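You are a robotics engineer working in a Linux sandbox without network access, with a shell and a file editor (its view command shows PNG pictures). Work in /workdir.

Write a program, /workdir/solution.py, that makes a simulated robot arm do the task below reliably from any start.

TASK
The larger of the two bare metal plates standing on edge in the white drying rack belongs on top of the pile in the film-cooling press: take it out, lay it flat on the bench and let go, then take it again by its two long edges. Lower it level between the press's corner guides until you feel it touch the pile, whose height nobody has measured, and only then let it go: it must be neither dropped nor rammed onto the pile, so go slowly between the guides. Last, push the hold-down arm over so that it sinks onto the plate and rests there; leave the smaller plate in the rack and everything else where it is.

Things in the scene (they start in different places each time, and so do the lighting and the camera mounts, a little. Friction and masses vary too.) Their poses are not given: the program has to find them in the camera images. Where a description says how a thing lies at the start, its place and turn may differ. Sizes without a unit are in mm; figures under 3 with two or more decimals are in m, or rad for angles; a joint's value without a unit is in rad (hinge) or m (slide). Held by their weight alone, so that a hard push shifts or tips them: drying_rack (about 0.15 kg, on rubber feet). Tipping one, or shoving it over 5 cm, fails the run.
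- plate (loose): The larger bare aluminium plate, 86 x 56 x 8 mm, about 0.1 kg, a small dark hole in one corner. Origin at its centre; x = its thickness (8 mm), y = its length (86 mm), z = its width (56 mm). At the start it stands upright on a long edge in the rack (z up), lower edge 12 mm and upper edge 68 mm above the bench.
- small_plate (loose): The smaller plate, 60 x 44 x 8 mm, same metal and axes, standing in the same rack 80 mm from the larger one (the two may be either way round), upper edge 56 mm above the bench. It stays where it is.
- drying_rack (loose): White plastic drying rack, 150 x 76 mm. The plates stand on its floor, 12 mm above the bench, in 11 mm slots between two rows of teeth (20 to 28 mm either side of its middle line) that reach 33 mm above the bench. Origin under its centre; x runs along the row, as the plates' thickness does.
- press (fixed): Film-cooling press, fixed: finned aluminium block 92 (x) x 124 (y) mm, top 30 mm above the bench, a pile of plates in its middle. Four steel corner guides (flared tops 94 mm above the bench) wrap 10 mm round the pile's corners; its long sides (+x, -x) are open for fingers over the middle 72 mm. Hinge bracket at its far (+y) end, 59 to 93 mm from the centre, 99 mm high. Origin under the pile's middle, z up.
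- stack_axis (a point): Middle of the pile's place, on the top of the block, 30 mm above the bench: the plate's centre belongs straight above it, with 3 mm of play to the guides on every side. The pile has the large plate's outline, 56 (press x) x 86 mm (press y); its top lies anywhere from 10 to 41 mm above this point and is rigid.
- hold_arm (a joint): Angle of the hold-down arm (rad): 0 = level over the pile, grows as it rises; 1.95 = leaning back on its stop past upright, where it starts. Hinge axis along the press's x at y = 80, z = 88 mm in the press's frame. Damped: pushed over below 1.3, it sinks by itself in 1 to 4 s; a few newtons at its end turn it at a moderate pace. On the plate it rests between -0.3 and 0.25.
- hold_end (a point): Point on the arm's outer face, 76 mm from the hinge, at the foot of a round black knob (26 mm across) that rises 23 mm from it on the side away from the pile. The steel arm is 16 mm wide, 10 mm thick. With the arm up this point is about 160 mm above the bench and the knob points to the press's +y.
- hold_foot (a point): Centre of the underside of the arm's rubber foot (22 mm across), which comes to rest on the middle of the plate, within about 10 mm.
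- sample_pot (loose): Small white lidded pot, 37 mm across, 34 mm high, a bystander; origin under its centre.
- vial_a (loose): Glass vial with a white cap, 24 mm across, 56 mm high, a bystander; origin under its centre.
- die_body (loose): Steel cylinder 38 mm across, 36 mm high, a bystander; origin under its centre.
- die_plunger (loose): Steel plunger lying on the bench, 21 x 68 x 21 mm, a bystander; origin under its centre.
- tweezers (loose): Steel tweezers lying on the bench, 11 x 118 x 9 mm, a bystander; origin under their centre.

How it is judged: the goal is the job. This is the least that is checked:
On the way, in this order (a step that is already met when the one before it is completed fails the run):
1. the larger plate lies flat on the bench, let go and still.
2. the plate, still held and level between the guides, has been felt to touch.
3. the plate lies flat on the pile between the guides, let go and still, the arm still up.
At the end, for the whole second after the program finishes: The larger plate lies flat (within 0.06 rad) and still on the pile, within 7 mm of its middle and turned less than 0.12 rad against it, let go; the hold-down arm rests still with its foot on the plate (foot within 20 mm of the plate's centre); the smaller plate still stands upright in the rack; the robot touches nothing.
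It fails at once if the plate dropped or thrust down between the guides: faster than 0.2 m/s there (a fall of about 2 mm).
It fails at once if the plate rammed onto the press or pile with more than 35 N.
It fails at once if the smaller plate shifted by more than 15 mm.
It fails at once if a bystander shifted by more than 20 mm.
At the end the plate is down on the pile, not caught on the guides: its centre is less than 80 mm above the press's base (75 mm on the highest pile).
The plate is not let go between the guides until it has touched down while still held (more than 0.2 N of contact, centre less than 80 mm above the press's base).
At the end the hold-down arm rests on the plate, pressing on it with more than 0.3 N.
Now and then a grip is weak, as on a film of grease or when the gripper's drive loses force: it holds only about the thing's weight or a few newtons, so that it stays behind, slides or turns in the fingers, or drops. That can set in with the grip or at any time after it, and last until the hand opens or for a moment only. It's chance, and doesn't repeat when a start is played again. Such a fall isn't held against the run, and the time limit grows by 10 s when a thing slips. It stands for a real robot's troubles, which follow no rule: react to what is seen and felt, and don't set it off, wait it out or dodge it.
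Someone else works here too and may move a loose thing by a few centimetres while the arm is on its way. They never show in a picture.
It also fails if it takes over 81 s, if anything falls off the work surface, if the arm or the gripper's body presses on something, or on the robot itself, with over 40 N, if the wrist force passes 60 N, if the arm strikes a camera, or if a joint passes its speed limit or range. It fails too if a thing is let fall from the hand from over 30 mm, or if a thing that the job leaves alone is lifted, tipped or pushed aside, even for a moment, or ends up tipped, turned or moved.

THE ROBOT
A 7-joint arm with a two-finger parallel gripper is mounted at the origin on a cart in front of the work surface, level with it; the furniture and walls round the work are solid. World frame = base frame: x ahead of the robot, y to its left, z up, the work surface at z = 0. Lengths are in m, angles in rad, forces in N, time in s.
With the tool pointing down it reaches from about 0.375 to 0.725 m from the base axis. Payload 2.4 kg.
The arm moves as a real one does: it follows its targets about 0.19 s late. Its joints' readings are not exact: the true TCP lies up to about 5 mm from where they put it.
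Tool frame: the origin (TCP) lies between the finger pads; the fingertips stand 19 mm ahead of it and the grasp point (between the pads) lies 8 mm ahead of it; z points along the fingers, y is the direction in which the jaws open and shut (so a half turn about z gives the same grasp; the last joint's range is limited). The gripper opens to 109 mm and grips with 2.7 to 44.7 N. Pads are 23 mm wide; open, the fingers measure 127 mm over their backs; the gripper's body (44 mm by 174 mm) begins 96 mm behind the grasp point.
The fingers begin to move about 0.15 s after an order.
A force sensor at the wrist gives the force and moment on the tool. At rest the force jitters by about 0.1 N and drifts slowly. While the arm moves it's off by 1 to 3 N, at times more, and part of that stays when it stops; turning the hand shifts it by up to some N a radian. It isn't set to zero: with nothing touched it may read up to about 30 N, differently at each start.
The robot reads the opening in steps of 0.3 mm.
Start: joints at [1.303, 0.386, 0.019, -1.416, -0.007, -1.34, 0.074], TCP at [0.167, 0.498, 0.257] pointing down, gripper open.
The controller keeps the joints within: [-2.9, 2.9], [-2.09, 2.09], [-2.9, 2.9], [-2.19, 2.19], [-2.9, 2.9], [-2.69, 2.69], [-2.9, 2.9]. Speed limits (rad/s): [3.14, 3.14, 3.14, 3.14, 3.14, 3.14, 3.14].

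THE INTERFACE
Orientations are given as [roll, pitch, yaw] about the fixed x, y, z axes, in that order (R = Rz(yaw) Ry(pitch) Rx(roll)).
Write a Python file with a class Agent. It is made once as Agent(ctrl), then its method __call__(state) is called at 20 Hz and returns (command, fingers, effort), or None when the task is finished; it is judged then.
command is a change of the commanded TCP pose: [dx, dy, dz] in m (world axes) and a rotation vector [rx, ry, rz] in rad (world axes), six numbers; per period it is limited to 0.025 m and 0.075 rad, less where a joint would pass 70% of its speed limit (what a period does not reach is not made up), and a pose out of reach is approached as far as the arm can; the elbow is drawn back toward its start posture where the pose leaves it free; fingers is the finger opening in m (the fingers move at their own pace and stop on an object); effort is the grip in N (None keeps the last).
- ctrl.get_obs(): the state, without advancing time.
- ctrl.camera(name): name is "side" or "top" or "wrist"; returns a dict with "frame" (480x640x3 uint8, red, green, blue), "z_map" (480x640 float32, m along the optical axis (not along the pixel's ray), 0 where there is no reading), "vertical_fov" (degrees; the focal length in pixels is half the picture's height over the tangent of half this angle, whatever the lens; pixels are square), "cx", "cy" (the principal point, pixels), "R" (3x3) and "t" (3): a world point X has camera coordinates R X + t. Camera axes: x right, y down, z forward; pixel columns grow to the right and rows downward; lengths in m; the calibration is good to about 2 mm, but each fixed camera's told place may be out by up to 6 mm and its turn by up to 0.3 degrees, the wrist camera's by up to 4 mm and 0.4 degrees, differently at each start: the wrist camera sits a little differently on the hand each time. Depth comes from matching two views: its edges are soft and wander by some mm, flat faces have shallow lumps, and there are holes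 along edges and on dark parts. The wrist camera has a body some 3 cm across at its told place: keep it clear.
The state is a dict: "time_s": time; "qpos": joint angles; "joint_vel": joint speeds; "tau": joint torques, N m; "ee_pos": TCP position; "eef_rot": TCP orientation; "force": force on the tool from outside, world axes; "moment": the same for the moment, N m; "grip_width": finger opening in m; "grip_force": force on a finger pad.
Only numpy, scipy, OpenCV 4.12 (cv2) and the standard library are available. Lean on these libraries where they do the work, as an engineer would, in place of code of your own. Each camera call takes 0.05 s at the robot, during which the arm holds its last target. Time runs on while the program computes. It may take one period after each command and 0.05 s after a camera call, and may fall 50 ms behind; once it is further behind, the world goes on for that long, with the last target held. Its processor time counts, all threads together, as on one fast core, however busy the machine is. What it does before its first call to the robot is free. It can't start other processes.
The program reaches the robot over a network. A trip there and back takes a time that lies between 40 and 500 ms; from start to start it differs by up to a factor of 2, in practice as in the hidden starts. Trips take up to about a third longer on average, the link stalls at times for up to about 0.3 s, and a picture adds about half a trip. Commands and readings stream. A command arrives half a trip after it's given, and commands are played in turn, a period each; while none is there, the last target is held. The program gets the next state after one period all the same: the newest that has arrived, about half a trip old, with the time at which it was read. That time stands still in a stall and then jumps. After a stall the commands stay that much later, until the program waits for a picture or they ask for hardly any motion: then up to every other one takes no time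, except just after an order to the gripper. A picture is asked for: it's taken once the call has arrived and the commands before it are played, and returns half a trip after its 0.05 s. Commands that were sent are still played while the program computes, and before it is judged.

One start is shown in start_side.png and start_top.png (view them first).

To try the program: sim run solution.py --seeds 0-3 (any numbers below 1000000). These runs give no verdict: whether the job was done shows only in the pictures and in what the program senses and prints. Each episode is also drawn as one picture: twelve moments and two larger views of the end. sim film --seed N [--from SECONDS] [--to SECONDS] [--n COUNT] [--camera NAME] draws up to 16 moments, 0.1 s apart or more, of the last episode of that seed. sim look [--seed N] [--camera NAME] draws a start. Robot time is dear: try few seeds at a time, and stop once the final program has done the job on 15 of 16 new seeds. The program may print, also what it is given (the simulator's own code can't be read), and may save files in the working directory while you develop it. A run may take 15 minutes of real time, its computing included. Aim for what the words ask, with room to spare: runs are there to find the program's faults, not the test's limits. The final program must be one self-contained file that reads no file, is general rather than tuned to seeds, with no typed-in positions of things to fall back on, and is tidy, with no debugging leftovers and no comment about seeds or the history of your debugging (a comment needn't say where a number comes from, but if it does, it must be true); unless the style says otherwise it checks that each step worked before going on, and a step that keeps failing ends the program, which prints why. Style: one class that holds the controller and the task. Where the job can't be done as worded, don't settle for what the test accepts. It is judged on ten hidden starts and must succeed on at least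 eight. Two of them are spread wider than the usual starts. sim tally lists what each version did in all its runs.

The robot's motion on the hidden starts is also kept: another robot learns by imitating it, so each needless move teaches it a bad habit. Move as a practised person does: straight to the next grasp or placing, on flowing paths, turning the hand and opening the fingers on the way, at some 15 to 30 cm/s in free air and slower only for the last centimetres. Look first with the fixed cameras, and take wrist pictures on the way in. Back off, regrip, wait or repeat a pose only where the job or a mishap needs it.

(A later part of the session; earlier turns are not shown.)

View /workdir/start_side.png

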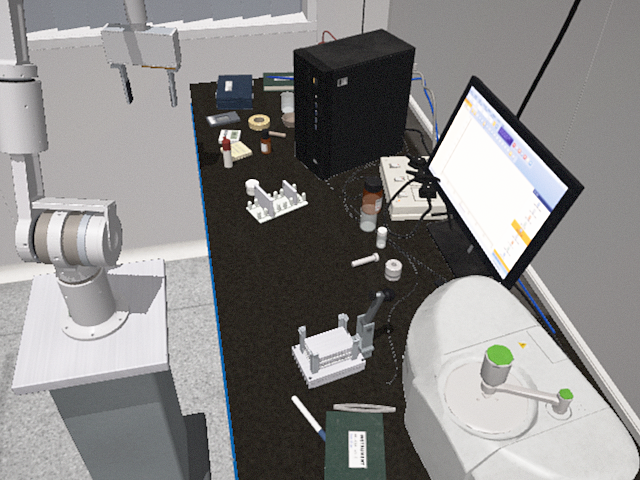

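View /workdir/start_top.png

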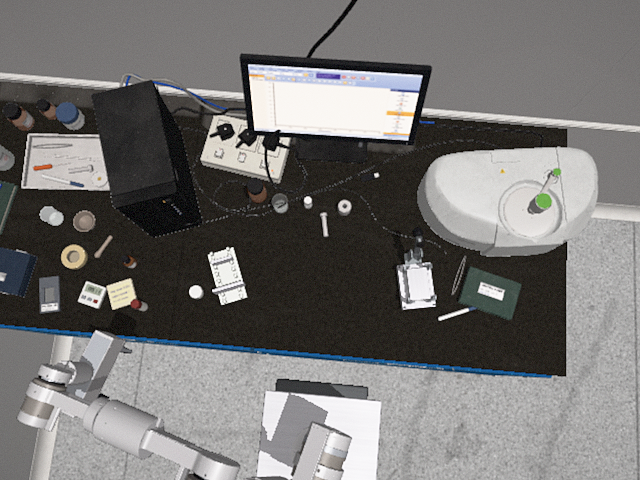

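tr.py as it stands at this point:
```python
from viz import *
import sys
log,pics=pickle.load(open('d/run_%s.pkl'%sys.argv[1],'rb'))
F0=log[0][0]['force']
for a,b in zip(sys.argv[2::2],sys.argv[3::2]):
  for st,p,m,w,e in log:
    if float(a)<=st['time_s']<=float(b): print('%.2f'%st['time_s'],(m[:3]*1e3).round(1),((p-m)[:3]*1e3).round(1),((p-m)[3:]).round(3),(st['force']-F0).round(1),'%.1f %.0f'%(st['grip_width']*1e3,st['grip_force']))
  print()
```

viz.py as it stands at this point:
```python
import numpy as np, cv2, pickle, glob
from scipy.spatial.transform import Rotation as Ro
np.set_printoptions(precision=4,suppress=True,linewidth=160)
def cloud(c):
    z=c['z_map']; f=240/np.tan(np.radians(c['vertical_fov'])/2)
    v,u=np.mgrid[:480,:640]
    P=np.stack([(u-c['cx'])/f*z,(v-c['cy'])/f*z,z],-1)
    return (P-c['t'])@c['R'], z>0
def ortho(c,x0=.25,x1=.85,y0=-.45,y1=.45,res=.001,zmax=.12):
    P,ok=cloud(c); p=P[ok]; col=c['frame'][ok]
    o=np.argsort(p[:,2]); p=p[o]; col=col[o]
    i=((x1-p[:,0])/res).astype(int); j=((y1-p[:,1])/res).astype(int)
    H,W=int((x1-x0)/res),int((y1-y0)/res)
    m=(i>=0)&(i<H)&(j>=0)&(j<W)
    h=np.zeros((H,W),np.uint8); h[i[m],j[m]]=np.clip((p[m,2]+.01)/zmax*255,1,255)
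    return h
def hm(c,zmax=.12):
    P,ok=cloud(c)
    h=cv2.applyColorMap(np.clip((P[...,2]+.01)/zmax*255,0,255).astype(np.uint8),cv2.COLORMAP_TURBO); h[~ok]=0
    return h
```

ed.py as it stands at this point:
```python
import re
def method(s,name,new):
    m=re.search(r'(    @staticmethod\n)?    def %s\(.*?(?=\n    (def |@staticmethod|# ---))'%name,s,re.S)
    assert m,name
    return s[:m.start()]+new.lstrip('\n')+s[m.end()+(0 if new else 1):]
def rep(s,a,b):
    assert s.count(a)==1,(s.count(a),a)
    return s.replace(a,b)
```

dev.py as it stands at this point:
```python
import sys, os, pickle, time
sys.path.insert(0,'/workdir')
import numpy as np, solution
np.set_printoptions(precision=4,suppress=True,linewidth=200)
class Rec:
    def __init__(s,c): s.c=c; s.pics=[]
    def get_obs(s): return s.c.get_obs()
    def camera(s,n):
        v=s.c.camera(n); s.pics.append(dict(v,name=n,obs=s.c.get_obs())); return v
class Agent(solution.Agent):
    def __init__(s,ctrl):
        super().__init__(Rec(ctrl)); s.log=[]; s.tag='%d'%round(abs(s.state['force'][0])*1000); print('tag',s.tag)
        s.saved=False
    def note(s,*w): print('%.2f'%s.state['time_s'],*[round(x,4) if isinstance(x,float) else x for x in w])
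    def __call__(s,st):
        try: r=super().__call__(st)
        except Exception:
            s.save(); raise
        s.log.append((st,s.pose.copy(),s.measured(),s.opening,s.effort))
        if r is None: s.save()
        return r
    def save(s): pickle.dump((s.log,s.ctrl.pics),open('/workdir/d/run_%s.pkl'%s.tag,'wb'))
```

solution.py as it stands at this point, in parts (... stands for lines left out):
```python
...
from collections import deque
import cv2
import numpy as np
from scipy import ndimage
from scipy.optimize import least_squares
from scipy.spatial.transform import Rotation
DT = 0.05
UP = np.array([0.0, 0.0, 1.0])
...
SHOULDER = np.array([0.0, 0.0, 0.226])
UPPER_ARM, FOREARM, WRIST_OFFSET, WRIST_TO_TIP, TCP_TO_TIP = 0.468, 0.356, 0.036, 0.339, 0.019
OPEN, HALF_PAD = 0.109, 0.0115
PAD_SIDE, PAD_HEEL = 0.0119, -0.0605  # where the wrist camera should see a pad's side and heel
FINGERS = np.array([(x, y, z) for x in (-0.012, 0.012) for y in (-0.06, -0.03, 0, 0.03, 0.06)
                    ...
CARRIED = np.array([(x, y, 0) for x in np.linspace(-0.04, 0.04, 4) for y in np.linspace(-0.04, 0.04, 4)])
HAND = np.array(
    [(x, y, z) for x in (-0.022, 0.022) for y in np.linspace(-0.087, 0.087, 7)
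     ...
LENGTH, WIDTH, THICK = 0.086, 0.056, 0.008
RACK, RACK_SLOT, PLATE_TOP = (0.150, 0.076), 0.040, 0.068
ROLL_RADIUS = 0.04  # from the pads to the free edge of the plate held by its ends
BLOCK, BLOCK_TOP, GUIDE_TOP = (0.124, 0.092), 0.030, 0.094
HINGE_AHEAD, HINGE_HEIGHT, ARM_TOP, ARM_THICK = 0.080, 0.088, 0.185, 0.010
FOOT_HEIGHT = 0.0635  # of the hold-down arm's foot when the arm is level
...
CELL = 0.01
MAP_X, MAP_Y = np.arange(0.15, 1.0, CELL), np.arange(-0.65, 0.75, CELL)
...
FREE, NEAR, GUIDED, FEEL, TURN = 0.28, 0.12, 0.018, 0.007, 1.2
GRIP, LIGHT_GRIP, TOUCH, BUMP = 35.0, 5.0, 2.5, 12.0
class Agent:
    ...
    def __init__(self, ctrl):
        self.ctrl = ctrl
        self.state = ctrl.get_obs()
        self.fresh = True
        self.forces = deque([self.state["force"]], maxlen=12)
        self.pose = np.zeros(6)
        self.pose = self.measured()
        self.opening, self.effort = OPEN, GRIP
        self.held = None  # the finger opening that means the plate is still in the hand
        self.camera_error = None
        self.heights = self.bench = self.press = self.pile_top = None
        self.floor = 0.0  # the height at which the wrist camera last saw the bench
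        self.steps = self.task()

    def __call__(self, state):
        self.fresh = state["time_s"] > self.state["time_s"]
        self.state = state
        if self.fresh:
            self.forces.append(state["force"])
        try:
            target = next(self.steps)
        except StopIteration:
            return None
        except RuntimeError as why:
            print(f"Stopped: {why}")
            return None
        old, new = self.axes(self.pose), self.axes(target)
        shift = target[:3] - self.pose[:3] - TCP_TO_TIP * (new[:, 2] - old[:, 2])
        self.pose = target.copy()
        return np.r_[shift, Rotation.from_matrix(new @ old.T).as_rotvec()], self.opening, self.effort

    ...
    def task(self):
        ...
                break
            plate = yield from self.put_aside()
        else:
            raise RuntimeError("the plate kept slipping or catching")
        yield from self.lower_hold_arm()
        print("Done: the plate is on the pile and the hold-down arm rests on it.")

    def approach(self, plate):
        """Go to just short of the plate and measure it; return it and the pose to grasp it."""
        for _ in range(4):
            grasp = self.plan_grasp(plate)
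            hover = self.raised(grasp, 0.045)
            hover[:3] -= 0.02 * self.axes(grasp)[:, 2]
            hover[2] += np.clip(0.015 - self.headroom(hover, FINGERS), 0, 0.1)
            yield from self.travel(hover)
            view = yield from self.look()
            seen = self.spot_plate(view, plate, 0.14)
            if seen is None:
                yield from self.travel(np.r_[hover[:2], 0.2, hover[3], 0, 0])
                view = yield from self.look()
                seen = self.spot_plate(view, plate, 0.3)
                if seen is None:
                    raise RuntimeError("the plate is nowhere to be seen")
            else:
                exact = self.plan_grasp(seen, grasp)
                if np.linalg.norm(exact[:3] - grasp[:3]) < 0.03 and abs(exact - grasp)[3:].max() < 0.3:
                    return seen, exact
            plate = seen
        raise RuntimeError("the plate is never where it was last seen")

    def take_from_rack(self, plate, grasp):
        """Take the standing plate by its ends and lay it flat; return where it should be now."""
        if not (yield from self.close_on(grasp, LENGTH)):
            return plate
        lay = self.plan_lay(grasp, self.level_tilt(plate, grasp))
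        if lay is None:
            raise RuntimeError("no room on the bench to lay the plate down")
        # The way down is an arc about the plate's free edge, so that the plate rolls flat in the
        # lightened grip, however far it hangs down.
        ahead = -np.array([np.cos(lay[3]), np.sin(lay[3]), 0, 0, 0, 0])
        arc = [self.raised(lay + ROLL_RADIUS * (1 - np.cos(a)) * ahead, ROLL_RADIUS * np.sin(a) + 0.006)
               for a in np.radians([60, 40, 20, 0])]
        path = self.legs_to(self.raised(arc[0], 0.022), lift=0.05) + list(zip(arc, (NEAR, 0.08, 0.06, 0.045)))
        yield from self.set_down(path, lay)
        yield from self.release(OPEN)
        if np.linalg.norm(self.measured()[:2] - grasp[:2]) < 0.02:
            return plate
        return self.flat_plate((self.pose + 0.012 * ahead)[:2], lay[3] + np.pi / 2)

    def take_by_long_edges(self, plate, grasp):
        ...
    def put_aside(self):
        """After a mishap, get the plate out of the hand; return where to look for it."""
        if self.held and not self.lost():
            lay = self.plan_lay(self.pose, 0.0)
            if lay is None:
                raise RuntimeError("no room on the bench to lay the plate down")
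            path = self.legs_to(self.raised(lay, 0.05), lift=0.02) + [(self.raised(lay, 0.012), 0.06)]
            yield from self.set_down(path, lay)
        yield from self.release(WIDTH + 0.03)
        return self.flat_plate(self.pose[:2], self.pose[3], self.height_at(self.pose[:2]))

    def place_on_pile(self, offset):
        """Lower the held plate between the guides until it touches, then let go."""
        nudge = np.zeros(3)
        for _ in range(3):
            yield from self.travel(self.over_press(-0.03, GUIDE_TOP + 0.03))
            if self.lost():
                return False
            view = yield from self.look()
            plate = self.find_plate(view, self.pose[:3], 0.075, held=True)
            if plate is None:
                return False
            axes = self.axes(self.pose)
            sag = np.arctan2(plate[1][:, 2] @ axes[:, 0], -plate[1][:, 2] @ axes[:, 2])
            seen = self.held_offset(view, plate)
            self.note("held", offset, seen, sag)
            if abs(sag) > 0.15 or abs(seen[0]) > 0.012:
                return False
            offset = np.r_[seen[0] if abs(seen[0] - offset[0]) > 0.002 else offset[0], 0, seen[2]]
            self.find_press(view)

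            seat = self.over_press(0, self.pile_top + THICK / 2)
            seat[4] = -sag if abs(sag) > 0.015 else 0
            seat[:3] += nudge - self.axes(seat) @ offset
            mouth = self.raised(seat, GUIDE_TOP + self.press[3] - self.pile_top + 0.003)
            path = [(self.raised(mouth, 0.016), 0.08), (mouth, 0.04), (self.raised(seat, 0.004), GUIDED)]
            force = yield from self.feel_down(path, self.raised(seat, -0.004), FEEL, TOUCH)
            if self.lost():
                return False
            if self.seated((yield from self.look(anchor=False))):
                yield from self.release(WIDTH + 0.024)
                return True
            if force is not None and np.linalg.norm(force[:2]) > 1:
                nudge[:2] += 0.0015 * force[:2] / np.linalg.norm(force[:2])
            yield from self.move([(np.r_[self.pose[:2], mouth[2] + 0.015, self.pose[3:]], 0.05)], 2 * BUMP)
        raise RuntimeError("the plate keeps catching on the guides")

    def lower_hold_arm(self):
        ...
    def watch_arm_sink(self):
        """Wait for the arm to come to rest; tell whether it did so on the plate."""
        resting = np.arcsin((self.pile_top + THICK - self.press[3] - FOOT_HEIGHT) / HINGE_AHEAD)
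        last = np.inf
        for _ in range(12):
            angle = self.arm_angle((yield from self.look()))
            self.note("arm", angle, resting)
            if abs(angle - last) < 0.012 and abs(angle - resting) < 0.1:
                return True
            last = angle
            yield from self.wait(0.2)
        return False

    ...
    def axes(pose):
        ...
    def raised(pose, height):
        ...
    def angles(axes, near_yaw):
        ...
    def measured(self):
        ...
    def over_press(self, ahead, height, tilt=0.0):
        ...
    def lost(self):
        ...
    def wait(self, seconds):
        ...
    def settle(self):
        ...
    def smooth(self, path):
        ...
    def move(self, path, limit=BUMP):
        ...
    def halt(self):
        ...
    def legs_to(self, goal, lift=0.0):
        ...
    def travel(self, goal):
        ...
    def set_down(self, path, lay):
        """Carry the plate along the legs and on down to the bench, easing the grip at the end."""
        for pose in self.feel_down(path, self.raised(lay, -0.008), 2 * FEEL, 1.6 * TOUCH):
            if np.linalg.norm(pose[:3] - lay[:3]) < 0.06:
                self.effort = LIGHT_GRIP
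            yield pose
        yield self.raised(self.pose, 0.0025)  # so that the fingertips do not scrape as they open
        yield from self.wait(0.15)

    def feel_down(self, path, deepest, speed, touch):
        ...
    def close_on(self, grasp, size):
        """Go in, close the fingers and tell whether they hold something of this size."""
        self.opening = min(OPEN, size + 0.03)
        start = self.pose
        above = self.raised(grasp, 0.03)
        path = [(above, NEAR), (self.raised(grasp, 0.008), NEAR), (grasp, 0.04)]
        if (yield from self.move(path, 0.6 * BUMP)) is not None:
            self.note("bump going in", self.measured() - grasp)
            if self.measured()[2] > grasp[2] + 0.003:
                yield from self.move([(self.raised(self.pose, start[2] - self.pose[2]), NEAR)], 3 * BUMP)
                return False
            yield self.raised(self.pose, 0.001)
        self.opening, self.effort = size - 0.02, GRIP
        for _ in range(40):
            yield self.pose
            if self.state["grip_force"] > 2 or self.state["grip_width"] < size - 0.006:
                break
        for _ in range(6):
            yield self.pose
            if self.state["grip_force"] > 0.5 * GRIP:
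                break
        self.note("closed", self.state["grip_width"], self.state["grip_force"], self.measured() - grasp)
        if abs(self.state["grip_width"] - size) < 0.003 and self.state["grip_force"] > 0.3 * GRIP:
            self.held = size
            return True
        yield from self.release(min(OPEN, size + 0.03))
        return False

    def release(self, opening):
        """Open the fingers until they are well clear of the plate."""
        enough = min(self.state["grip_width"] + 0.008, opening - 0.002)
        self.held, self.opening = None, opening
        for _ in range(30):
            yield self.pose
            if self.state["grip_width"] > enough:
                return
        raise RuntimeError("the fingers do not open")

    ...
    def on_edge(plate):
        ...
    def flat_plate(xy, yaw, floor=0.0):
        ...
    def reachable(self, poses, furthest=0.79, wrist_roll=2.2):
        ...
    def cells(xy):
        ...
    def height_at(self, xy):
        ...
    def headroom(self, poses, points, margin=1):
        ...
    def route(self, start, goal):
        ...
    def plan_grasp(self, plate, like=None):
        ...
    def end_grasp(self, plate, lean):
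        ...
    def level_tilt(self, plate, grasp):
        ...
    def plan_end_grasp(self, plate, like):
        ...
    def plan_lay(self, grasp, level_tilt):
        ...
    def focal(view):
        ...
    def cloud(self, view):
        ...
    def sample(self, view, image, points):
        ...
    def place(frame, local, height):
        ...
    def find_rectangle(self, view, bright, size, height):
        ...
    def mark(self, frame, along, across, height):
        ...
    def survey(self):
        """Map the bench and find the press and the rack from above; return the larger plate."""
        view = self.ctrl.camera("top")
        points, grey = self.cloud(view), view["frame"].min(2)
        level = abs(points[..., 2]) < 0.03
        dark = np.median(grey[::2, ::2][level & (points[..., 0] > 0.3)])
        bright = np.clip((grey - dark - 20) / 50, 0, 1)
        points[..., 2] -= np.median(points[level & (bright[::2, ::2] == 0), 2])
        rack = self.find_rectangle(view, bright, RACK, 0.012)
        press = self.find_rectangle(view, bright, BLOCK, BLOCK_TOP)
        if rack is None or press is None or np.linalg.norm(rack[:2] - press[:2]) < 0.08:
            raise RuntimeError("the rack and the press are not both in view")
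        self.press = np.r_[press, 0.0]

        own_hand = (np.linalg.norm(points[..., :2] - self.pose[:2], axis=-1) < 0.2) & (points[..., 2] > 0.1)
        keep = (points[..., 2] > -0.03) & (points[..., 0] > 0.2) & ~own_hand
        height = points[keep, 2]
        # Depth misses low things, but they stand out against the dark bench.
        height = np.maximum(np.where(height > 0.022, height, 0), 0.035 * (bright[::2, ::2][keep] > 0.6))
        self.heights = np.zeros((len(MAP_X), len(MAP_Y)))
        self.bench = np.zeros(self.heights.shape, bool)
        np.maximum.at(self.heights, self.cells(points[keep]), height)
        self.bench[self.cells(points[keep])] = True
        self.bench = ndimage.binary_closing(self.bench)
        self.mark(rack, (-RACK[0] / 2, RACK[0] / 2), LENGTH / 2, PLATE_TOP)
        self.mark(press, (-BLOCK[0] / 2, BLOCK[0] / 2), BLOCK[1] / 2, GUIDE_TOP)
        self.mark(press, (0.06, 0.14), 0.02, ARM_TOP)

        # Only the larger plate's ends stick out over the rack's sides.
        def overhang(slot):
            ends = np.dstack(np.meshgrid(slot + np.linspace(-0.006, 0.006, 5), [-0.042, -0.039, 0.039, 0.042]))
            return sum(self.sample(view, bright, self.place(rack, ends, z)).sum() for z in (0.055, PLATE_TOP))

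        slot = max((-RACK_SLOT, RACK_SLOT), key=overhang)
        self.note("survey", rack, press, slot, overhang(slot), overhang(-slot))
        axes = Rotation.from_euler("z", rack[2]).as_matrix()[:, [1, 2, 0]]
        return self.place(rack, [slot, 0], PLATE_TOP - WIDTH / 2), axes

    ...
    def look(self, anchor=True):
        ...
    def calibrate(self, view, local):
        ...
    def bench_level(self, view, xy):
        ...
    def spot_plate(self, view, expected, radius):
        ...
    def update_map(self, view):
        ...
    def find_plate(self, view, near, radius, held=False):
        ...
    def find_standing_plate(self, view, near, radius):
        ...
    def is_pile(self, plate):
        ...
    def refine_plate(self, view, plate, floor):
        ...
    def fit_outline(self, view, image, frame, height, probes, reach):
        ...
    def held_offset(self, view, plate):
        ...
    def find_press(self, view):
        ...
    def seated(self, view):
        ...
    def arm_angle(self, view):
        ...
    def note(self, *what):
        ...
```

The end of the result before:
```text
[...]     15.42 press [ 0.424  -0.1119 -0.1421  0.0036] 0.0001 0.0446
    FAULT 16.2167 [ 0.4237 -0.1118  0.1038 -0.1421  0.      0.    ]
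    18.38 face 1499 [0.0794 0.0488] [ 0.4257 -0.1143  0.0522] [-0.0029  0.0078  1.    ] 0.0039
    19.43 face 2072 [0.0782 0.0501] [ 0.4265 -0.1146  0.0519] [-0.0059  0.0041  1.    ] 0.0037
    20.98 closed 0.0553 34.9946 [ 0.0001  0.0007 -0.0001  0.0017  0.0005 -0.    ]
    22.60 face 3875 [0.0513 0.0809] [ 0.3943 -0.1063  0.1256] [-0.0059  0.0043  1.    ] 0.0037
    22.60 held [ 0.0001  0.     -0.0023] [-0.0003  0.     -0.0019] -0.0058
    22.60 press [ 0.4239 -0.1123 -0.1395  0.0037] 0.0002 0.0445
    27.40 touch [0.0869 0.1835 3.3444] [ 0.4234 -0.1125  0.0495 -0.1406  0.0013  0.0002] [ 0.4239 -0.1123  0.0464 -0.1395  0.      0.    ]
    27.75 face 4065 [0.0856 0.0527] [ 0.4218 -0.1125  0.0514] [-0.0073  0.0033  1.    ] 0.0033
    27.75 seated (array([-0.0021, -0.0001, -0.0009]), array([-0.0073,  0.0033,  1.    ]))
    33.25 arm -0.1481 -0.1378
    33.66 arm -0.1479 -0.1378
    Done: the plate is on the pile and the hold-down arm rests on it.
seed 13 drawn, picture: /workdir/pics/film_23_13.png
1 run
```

```bash
cd /workdir; python3 tr.py 3399 4.5 7 | awk 'NR%2'; python3 tr.py 2627 8.3 9.4 | awk 'NR%2'; python3 -c "
from viz import *
log,pics=pickle.load(open('d/run_3399.pkl','rb'))
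cv2.imwrite('m.png',np.hstack([np.vstack([c['frame'][...,::-1],hm(c)]) for c in pics[1:4]]))
log,pics=pickle.load(open('d/run_2627.pkl','rb'))
F=np.array([l[0]['force'] for l in log]);f=np.linalg.norm(F-F[0],axis=1);print(log[f.argmax()][0]['time_s'],f.max())"
```

View /workdir/m.png

```text
4.53 [457.4 157.3  45.5] [-0.5  0.6 23.5] [0.001 0.    0.001] [ 0.2 -0.4  0.8] 85.4 35
4.62 [455.2 157.2  46. ] [ 1.7  0.6 39.4] [-0.001 -0.005  0.002] [ 1. -0. -2.] 85.4 35
4.73 [454.9 157.1  54.4] [ 2.1 -0.  50.6] [-0.001 -0.003  0.002] [ 0.1 -0.4 -2.1] 85.4 35
4.83 [455.4 157.4  66.3] [ 2.7 -7.1 55.8] [0.002 0.036 0.002] [ 1.3  0.4 -0.6] 85.4 35
4.93 [455.4 157.6  83.6] [  5.1 -23.9  45. ] [0.009 0.126 0.002] [ 0.5  1.1 -0.7] 85.4 35
5.03 [455. 159. 100.] [  8.7 -46.6  28.9] [ 0.011  0.233 -0.   ] [-2.8  1.7 -0. ] 88.5 0
5.13 [457.  150.1 115.7] [ 10.  -59.2  12.7] [0.014 0.307 0.003] [-1.8  0.1 -1.4] 89.8 0
5.23 [460.4 134.9 124.2] [  9.8 -65.7   1.8] [0.018 0.347 0.006] [-0.9 -0.2 -0. ] 90.0 0
5.33 [463.8 115.9 126.9] [  9.5 -68.2  -8.7] [0.02  0.362 0.008] [ 1.1 -0.8  0.2] 84.2 0
5.42 [468.2  97.6 126.9] [  5.2 -49.9  -6.1] [0.011 0.262 0.008] [ 0.7 -0.3 -2.7] 71.7 0
5.53 [472.2  74.6 123.5] [  1.2 -26.9  -2.8] [0.    0.137 0.008] [ 1.   0.3 -0.6] 66.6 0
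5.62 [474.2  55.7 120.8] [-0.8 -8.  -0. ] [0.005 0.061 0.012] [-0.  -1.  -0.8] 66.0 0
5.72 [474.3  51.4 120.1] [-0.9 -3.7  0.6] [0.002 0.025 0.003] [ 0.7  0.1 -0.5] 66.0 0
5.83 [474.   49.1 120.7] [-0.6 -1.5  0.1] [-0.001  0.01   0.001] [ 0.1 -0.1 -0.1] 67.1 0
5.92 [473.9  48.7 120.9] [-0.5 -1.  -0.2] [-0.004  0.005  0.   ] [ 0.3  0.6 -0.2] 77.3 0
6.03 [473.8  48.3 120.6] [-0.6 -0.7 -1.1] [-0.035 -0.005  0.   ] [ 0.3  0.5 -0.4] 91.5 0
6.13 [474.   48.1 120.2] [-1.5 -0.7 -3.6] [-0.118 -0.025  0.   ] [ 0.1 -0.  -0.4] 105.8 0
6.23 [474.5  48.2 119.4] [-2.8 -1.  -6.8] [-0.226 -0.05   0.   ] [-0.1  0.  -0.1] 108.6 0
6.33 [473.8  50.2 117.4] [-3.  -3.2 -9. ] [-0.306 -0.068 -0.   ] [ 0.3  0.7 -0.8] 108.9 0
6.43 [473.   50.8 114.6] [ -3.2  -4.  -10.2] [-0.347 -0.077 -0.   ] [-0.6 -0.6  0.7] 108.9 0
6.53 [472.2  49.8 111.1] [ -3.2  -3.3 -10.8] [-0.361 -0.08   0.001] [-0.1  0.8 -0.4] 108.9 0
6.62 [471.5  48.5 107.5] [ -3.4  -2.3 -11.4] [-0.374 -0.083  0.002] [ 0.6  1.  -0.4] 108.9 0
6.73 [470.7  46.7 103.3] [ -3.5  -0.7 -11.3] [-0.362 -0.081  0.003] [ 0.   0.5 -0.2] 108.9 0
6.83 [469.9  45.8  99.2] [ -3.6  -0.  -11.3] [-0.359 -0.081  0.004] [-0.   0.2  0.6] 108.9 0
6.92 [469.1  45.5  95.5] [ -3.7   0.  -11.7] [-0.368 -0.084  0.005] [0.4 0.  0.7] 108.9 0

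8.30 [362.9 142.8  14.3] [-0.4  0.2 -5.6] [ 0.002 -0.     0.002] [ 0.2  1.4 -0. ] 85.9 5
8.40 [362.8 142.8  12.8] [-0.3  0.2 -5.5] [0.001 0.    0.001] [0.1 0.8 0. ] 85.9 5
8.50 [362.9 142.8  11.5] [-0.4  0.2 -5.4] [ 0.001 -0.     0.002] [-0.4  1.2  1. ] 85.9 6
8.60 [363.  142.6  11. ] [0. 0. 0.] [0. 0. 0.] [-3.4  3.3  7.4] 85.9 9
8.70 [363.  142.6  10.9] [-0.   0.   2.6] [-0.    -0.003  0.   ] [-5.3  4.8 10.6] 85.9 11
8.80 [363.1 142.6  10.8] [-0.1  0.   2.7] [ 0.    -0.007  0.001] [-8.3  7.2 15.8] 85.9 14
8.90 [363.  142.6  10.8] [-0.1  0.   2.7] [ 0.    -0.007  0.002] [-7.3  6.6 14.5] 85.9 13
9.00 [363.  142.7  11. ] [ 0.  -0.1  2.5] [-0.    -0.004  0.001] [-3.7  2.9  8.4] 85.9 10
9.10 [363.  142.7  11.3] [ 0.  -0.   2.2] [-0.004 -0.002 -0.002] [-1.4  1.9  2.7] 85.9 7
9.20 [362.8 142.3  11.6] [0.2 0.4 1.9] [-0.006 -0.001 -0.005] [-0.8  0.6  0.1] 87.0 0
9.30 [363.2 141.6  12.3] [-0.2  1.1  1.6] [-0.003 -0.001 -0.004] [ 0.1  0.1 -0.5] 98.4 0
9.40 [363.3 141.1  12.7] [-0.3  1.5  5.2] [-0.002 -0.002 -0.003] [-0.1  0.5 -0.4] 107.4 0
8.85 20.664173968697174
```

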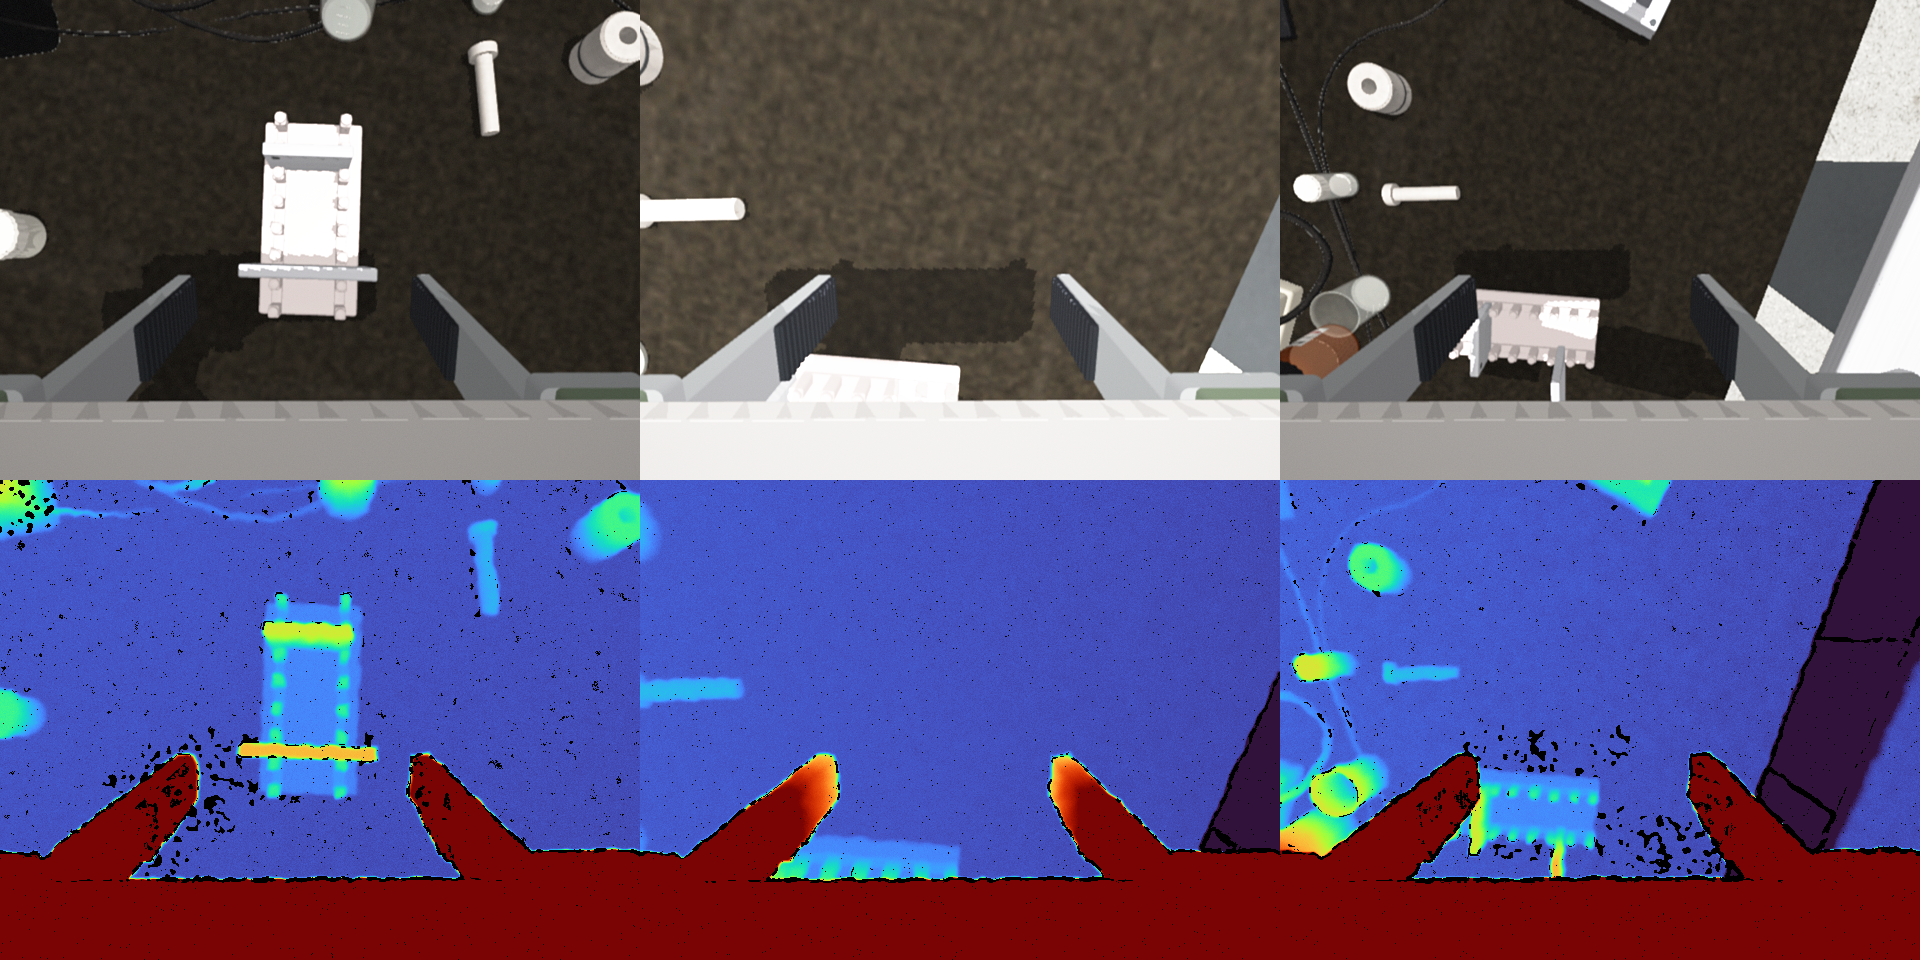

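```bash
cd /workdir; python3 - <<'E'
from ed import *
s=open('solution.py').read()
s=rep(s,'''            self.forces.append(state["force"])
''','''            self.forces.append(state["force"])
        if self.held and state["grip_force"] > 1:
            self.last_held = self.measured()
''')
s=rep(s,'''        self.camera_error = None
''','''        self.last_held = self.pose  # where the fingers last felt the plate
        self.camera_error = None
''')
s=rep(s,'self.heights = self.bench = self.press','self.heights = self.bench = self.rack = self.press')
s=rep(s,'        self.press = np.r_[press, 0.0]\n','        self.rack, self.press = rack, np.r_[press, 0.0]\n')
s=method(s,'approach','''
    def approach(self, plate):
        """Go to just short of the plate and measure it; return it and the pose to grasp it."""
        for _ in range(4):
            grasp = self.plan_grasp(plate)
            hover = self.raised(grasp, 0.045)
            hover[:3] -= 0.02 * self.axes(grasp)[:, 2]
            hover[2] += np.clip(0.015 - self.headroom(hover, FINGERS), 0, 0.1)
            yield from self.travel(hover)
            seen = self.spot_plate((yield from self.look()), plate, 0.14)
            if seen is None:
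                plate = yield from self.search(plate)
                continue
            exact = self.plan_grasp(seen, grasp)
            if np.linalg.norm(exact[:3] - grasp[:3]) < 0.03 and abs(exact - grasp)[3:].max() < 0.3:
                return seen, exact
            print("The plate is not where it was expected: going to its new place.")
            plate = seen
        raise RuntimeError("the plate is never where it was last seen")

    def search(self, plate):
        """Look for a missing plate from higher up: where it should be, at the rack and at the press."""
        for xy in (plate[0][:2], self.rack[:2], self.press[:2]):
            heading = np.arctan2(xy[1], xy[0])
            lookout = np.r_[xy - 0.04 * np.array([np.cos(heading), np.sin(heading)]), 0.2, heading, 0, 0]
            lookout[2] += np.clip(0.015 - self.headroom(lookout, np.vstack([FINGERS, HAND])), 0, 0.2)
            yield from self.travel(lookout)
            seen = self.spot_plate((yield from self.look()), self.flat_plate(xy, heading), 0.3)
            if seen is not None:
                return seen
        raise RuntimeError("the plate is nowhere to be seen")
''')
s=rep(s,'''        path = self.legs_to(self.raised(arc[0], 0.022), lift=0.05) + list(zip(arc, (NEAR, 0.08, 0.06, 0.045)))
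        yield from self.set_down(path, lay)
        yield from self.release(OPEN)
        if np.linalg.norm(self.measured()[:2] - grasp[:2]) < 0.02:
            return plate
        return self.flat_plate((self.pose + 0.012 * ahead)[:2], lay[3] + np.pi / 2)
''','''        path = ([(self.raised(self.pose, 0.015), 0.06)] + self.legs_to(self.raised(arc[0], 0.022), lift=0.05)
                + list(zip(arc, (NEAR, 0.08, 0.06, 0.045))))
        yield from self.set_down(path, lay)
        yield from self.release(OPEN)
        if np.linalg.norm(self.last_held[:2] - grasp[:2]) < 0.03:
            return plate
        return self.flat_plate((self.last_held + 0.012 * ahead)[:2], lay[3] + np.pi / 2)
''')
s=rep(s,'ROLL_RADIUS * np.sin(a) + 0.006','ROLL_RADIUS * np.sin(a) + 0.004')
s=rep(s,'2 * FEEL, 1.6 * TOUCH','1.5 * FEEL, 1.6 * TOUCH')
s=rep(s,'''        return self.flat_plate(self.pose[:2], self.pose[3], self.height_at(self.pose[:2]))
''','''        xy = self.last_held[:2]
        return self.flat_plate(xy, self.last_held[3], min(self.heights[self.cells(xy)], GUIDE_TOP))
''')
s=method(s,'height_at','')
s=rep(s,'''        enough = min(self.state["grip_width"] + 0.008, opening - 0.002)
''','''        if self.lost():
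            print("The plate has slipped out of the fingers.")
        enough = min(self.state["grip_width"] + 0.008, opening - 0.002)
''')
s=rep(s,'''            self.note("bump going in", self.measured() - grasp)
            if self.measured()[2] > grasp[2] + 0.003:
''','''            self.note("bump going in", self.measured() - grasp)
            if self.measured()[2] > grasp[2] + 0.003:
                print("The fingers met something on the way in.")
''')
s=rep(s,'''            return True
        yield from self.release(min(OPEN, size + 0.03))''','''            return True
        print("The fingers got no firm hold of the plate.")
        yield from self.release(min(OPEN, size + 0.03))''')
s=rep(s,'''            if force is not None and np.linalg.norm(force[:2]) > 1:''','''            print("The plate stopped short of the pile: lifting it clear to try again.")
            if force is not None and np.linalg.norm(force[:2]) > 1:''')
open('solution.py','w').write(s)
s=open('dev.py').read()
s=rep(s,"        if r is None: s.save()","        if r is None: s.ctrl.camera('top'); s.save()")
open('dev.py','w').write(s)
E
mk(){ cat > $1.py <<E
import sys; sys.path.insert(0,'/workdir')
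import dev, numpy as np
class Agent(dev.Agent):
    n=None
    def __call__(s,st):
        r=super().__call__(st)
        if r is None: return r
        p=s.pose
        if s.n is None and s.held and ($2): s.n=6; s.w=s.held+.004; print('FAULT',st['time_s'],p)
        if s.n: s.n-=1; return r[0],s.w,r[2]
        return r
E
}
mk fd "s.held<.06 and np.linalg.norm(p[:2]-s.press[:2])<.04"
for x in "fa 10" "fd 14" "dev 15-18"; do set -- $x; sim run $1.py --seeds $2 | grep -v -E "^     \[|by depth|outline|face|ridge|camera|survey| arm "; done
```

```text
seed 10: ran (30.68 s, 0.53 s of it while the program computed)
  peaks (forces smoothed over 0.04 s; joint_speed as a share of its limit): {'wrist_N': 8.28, 'joint_speed': 0.51}
  printed:
    tag 3399
    3.00 standing [0.4649 0.1584 1.7381] [-0.0008  0.0006  0.008 ] 0.0 0.0024
    4.50 closed 0.0854 34.9999 [ 0.0006 -0.0006 -0.0001 -0.0007 -0.0004 -0.0005]
    4.50 lay [ 0.5045 -0.0261  0.0105  0.2618  0.7854  0.    ] 1.309 3.456
    FAULT 5.2083 [ 0.4572  0.1571  0.1041  0.1757 -0.2581 -0.    ]
    The plate has slipped out of the fingers.
    7.77 standing [0.4644 0.1564 1.7141] [-0.0004  0.0004  0.0114] 0.0 0.0024
    9.28 closed 0.0854 35.0 [ 0.0004 -0.0005  0.0004 -0.0013 -0.0024  0.0006]
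    9.28 lay [ 0.5045 -0.0261  0.0106  0.2618  0.7854  0.    ] 1.309 3.4597
    12.68 touch [ 0.0397 -0.0263  4.9589] [ 0.5051 -0.0262  0.0108  0.2589  0.784  -0.0043] [ 0.5045 -0.0261  0.0026  0.2618  0.7854  0.    ]
    17.26 closed 0.0556 35.2163 [-0.0003  0.0003 -0.0015  0.0014 -0.0002 -0.0024]
    19.27 held [ 0.0004 -0.     -0.0037] [ 0.0016  0.     -0.0042] 0.0005
    19.27 press [ 0.5041 -0.1966 -0.206   0.003 ] 0.0001 0.0571
    23.07 touch [-0.1455  0.1108  3.0817] [ 0.5035 -0.1968  0.0594 -0.2083  0.0024  0.0001] [ 0.5037 -0.1965  0.056  -0.206   0.      0.    ]
    23.30 seated (array([-0.0011,  0.0001, -0.0001]), array([-0.0031, -0.0005,  1.    ]))
seed 10 drawn, picture: /workdir/pics/film_24_10.png
1 run
seed 14: ran (31.72 s, 0.25 s of it while the program computed)
  peaks (forces smoothed over 0.04 s; joint_speed as a share of its limit): {'wrist_N': 9.5, 'joint_speed': 0.34}
  printed:
    tag 6419
    2.64 standing [0.433  0.1513 1.7944] [-0.0014  0.0003  0.0006] 0.0 0.0029
    4.14 closed 0.0854 35.0 [ 0.0004 -0.0001 -0.0002  0.0006 -0.0004 -0.0008]
    4.14 lay [ 0.3775 -0.137   0.0123  1.0472  0.9599  0.    ] 1.3963 3.6027
    7.89 touch [-0.3669  3.4656  5.6706] [ 0.3777 -0.1373  0.0113  1.0457  0.9623 -0.0021] [ 0.3775 -0.137   0.0043  1.0472  0.9599  0.    ]
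    12.43 closed 0.0553 34.9997 [-0.     -0.0003 -0.0002 -0.001  -0.0007  0.    ]
    FAULT 13.4333 [ 0.5102 -0.2435  0.1225  0.1656  0.      0.    ]
    The plate has slipped out of the fingers.
    The plate is not where it was expected: going to its new place.
    18.71 closed 0.0553 35.0 [ 0.0001  0.     -0.0004  0.0015  0.0007 -0.0004]
    20.49 held [-0.0001  0.     -0.0026] [ 0.0007  0.     -0.0025] -0.0051
    20.49 press [ 0.5513 -0.2483  0.22    0.0041] 0.0002 0.0604
    24.24 touch [-0.1273  0.623   3.6321] [ 0.5515 -0.2486  0.0657  0.2187  0.0002 -0.0002] [ 0.5513 -0.2483  0.062   0.22    0.      0.    ]
    24.43 seated (array([-0.0007, -0.0003, -0.0004]), array([-0.0035, -0.001 ,  1.    ]))
seed 14 drawn, picture: /workdir/pics/film_25_14.png
1 run
seed 15: ran (24.94 s, 0.25 s of it while the program computed)
  peaks (forces smoothed over 0.04 s; joint_speed as a share of its limit): {'wrist_N': 8.83, 'joint_speed': 0.49}
  printed:
    tag 2177
    2.89 standing [0.4881 0.1588 1.8025] [-0.     -0.0002 -0.0078] 0.0 0.0024
    4.39 closed 0.0854 34.9998 [ 0.0003 -0.0001 -0.      0.0006 -0.0005 -0.0005]
    4.39 lay [ 0.4845 -0.0261  0.0105  0.2618  0.7854  0.    ] 1.2654 3.4885
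    7.74 touch [0.3455 0.6163 4.0295] [ 0.4854 -0.0262  0.0108  0.2607  0.7846 -0.0024] [ 0.4845 -0.0261  0.0025  0.2618  0.7854  0.    ]
    12.27 closed 0.0556 35.4452 [ 0.0001  0.     -0.0013  0.0024 -0.0006 -0.0014]
    14.39 held [-0.      0.     -0.0035] [ 0.0011  0.     -0.0048] 0.0054
    14.39 press [ 0.4919 -0.2045 -0.0464  0.0027] 0.0001 0.0683
    17.49 touch [-0.5127  0.1295  3.4111] [ 0.492  -0.2046  0.0709 -0.0474  0.0007 -0.    ] [ 0.4919 -0.2045  0.0661 -0.0464  0.      0.    ]
    17.71 seated (array([-0.0007,  0.0003,  0.0003]), array([ 0.0034, -0.0063,  1.    ]))
seed 16: ran (24.73 s, 0.34 s of it while the program computed)
  peaks (forces smoothed over 0.04 s; joint_speed as a share of its limit): {'wrist_N': 7.58, 'joint_speed': 0.39}
  printed:
    tag 5745
    2.43 standing [0.4108 0.2817 2.0424] [-0.0001 -0.0001  0.0097] 0.0001 0.0022
    3.93 closed 0.0854 34.9999 [ 0.0007 -0.0005 -0.0002  0.0002 -0.0003 -0.0007]
    3.93 lay [ 0.4739 -0.0155  0.0117  1.309   0.9599  0.    ] 1.309 3.3092
    7.33 touch [-0.5452  1.2481  5.8831] [ 0.474  -0.0149  0.0143  1.3116  0.9631  0.0002] [ 0.4739 -0.0155  0.0037  1.309   0.9599  0.    ]
    11.93 closed 0.0556 35.0014 [-0.0006  0.0001 -0.0013 -0.      0.002  -0.0008]
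    13.62 held [ 0.0006 -0.     -0.0035] [ 0.0016  0.     -0.0045] -0.0028
    13.62 press [ 0.5522 -0.1826 -0.0877  0.0032] 0.0001 0.0602
    17.32 touch [0.0673 0.2307 3.1247] [ 0.5518 -0.183   0.0634 -0.0884  0.0007 -0.0009] [ 0.5516 -0.1826  0.059  -0.0877  0.      0.    ]
    17.51 seated (array([ 0.0002, -0.0009,  0.0002]), array([-0.0019,  0.0026,  1.    ]))
seed 17: ran (26.95 s, 0.35 s of it while the program computed)
  peaks (forces smoothed over 0.04 s; joint_speed as a share of its limit): {'wrist_N': 12.14, 'joint_speed': 0.66}
  printed:
    tag 12924
    2.87 standing [0.3779 0.2123 0.9776] [-0.0004 -0.0002 -0.0007] 0.0001 0.0024
    4.42 closed 0.0854 34.9985 [ 0.0002  0.0003  0.0001  0.0013 -0.0004  0.0004]
    4.42 lay [ 0.4645 -0.0261  0.0105  0.2618  0.7854  0.    ] 1.309 3.6833
    7.92 touch [0.466  0.2747 4.2937] [ 0.4636 -0.0218  0.0106  0.2448  0.768  -0.0147] [ 0.4645 -0.0261  0.0025  0.2618  0.7854  0.    ]
    12.50 closed 0.0556 35.0043 [-0.     -0.0003 -0.0013  0.0009 -0.0006 -0.0016]
    14.63 held [-0.0003 -0.     -0.0035] [ 0.0008  0.     -0.0045] -0.0008
    14.63 press [ 0.4748 -0.1926 -0.0803  0.0033] 0.0002 0.0485
    19.13 touch [-0.0748  0.2265  3.5336] [ 0.475  -0.1928  0.0514 -0.0818  0.0014  0.0001] [ 0.4751 -0.1926  0.0473 -0.0803  0.      0.    ]
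    19.47 seated (array([-0.0008, -0.0001, -0.0003]), array([-0.0021,  0.0024,  1.    ]))
seed 18: ran (31.77 s, 0.21 s of it while the program computed)
  peaks (forces smoothed over 0.04 s; joint_speed as a share of its limit): {'wrist_N': 8.89, 'joint_speed': 0.58}
  printed:
    tag 5527
    2.73 standing [0.4725 0.2829 1.5604] [ 0.0008  0.0005 -0.0039] 0.0 0.0035
    4.18 closed 0.0852 34.9978 [ 0.0004 -0.0004 -0.0001 -0.0002 -0.0001 -0.0002]
    4.18 lay [ 0.4375 -0.037   0.0129  1.0472  0.9599  0.    ] 1.0908 3.1364
    8.18 touch [-0.8143  3.1107  4.8856] [ 0.4377 -0.0369  0.0119  1.0442  0.9615 -0.0037] [ 0.4375 -0.037   0.0049  1.0472  0.9599  0.    ]
    12.80 closed 0.0556 34.9993 [-0.0001  0.     -0.0007 -0.0005  0.0003 -0.0003]
    The plate has slipped out of the fingers.
    16.01 closed 0.0553 35.0007 [-0.0002 -0.0015  0.0001 -0.0054  0.0001  0.0001]
    The plate has slipped out of the fingers.
    19.27 closed 0.0553 34.9995 [ 0.0001  0.      0.0002  0.0002 -0.0001  0.0007]
    21.02 held [-0.     0.    -0.002] [ 0.0003  0.     -0.0023] -0.0021
    21.02 press [ 0.4171 -0.22   -0.2494  0.0037] 0.0001 0.0703
    24.32 touch [0.0469 0.1739 3.6074] [ 0.4175 -0.22    0.0751 -0.2486 -0.0003 -0.0006] [ 0.4171 -0.22    0.0717 -0.2494  0.      0.    ]
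    24.54 seated (array([-0.0017,  0.0002, -0.0005]), array([-0.0031,  0.0033,  1.    ]))
seed 15 drawn, picture: /workdir/pics/film_29_15.png
seed 16 drawn, picture: /workdir/pics/film_29_16.png
seed 17 drawn, picture: /workdir/pics/film_29_17.png
seed 18 drawn, picture: /workdir/pics/film_29_18.png
4 run
```

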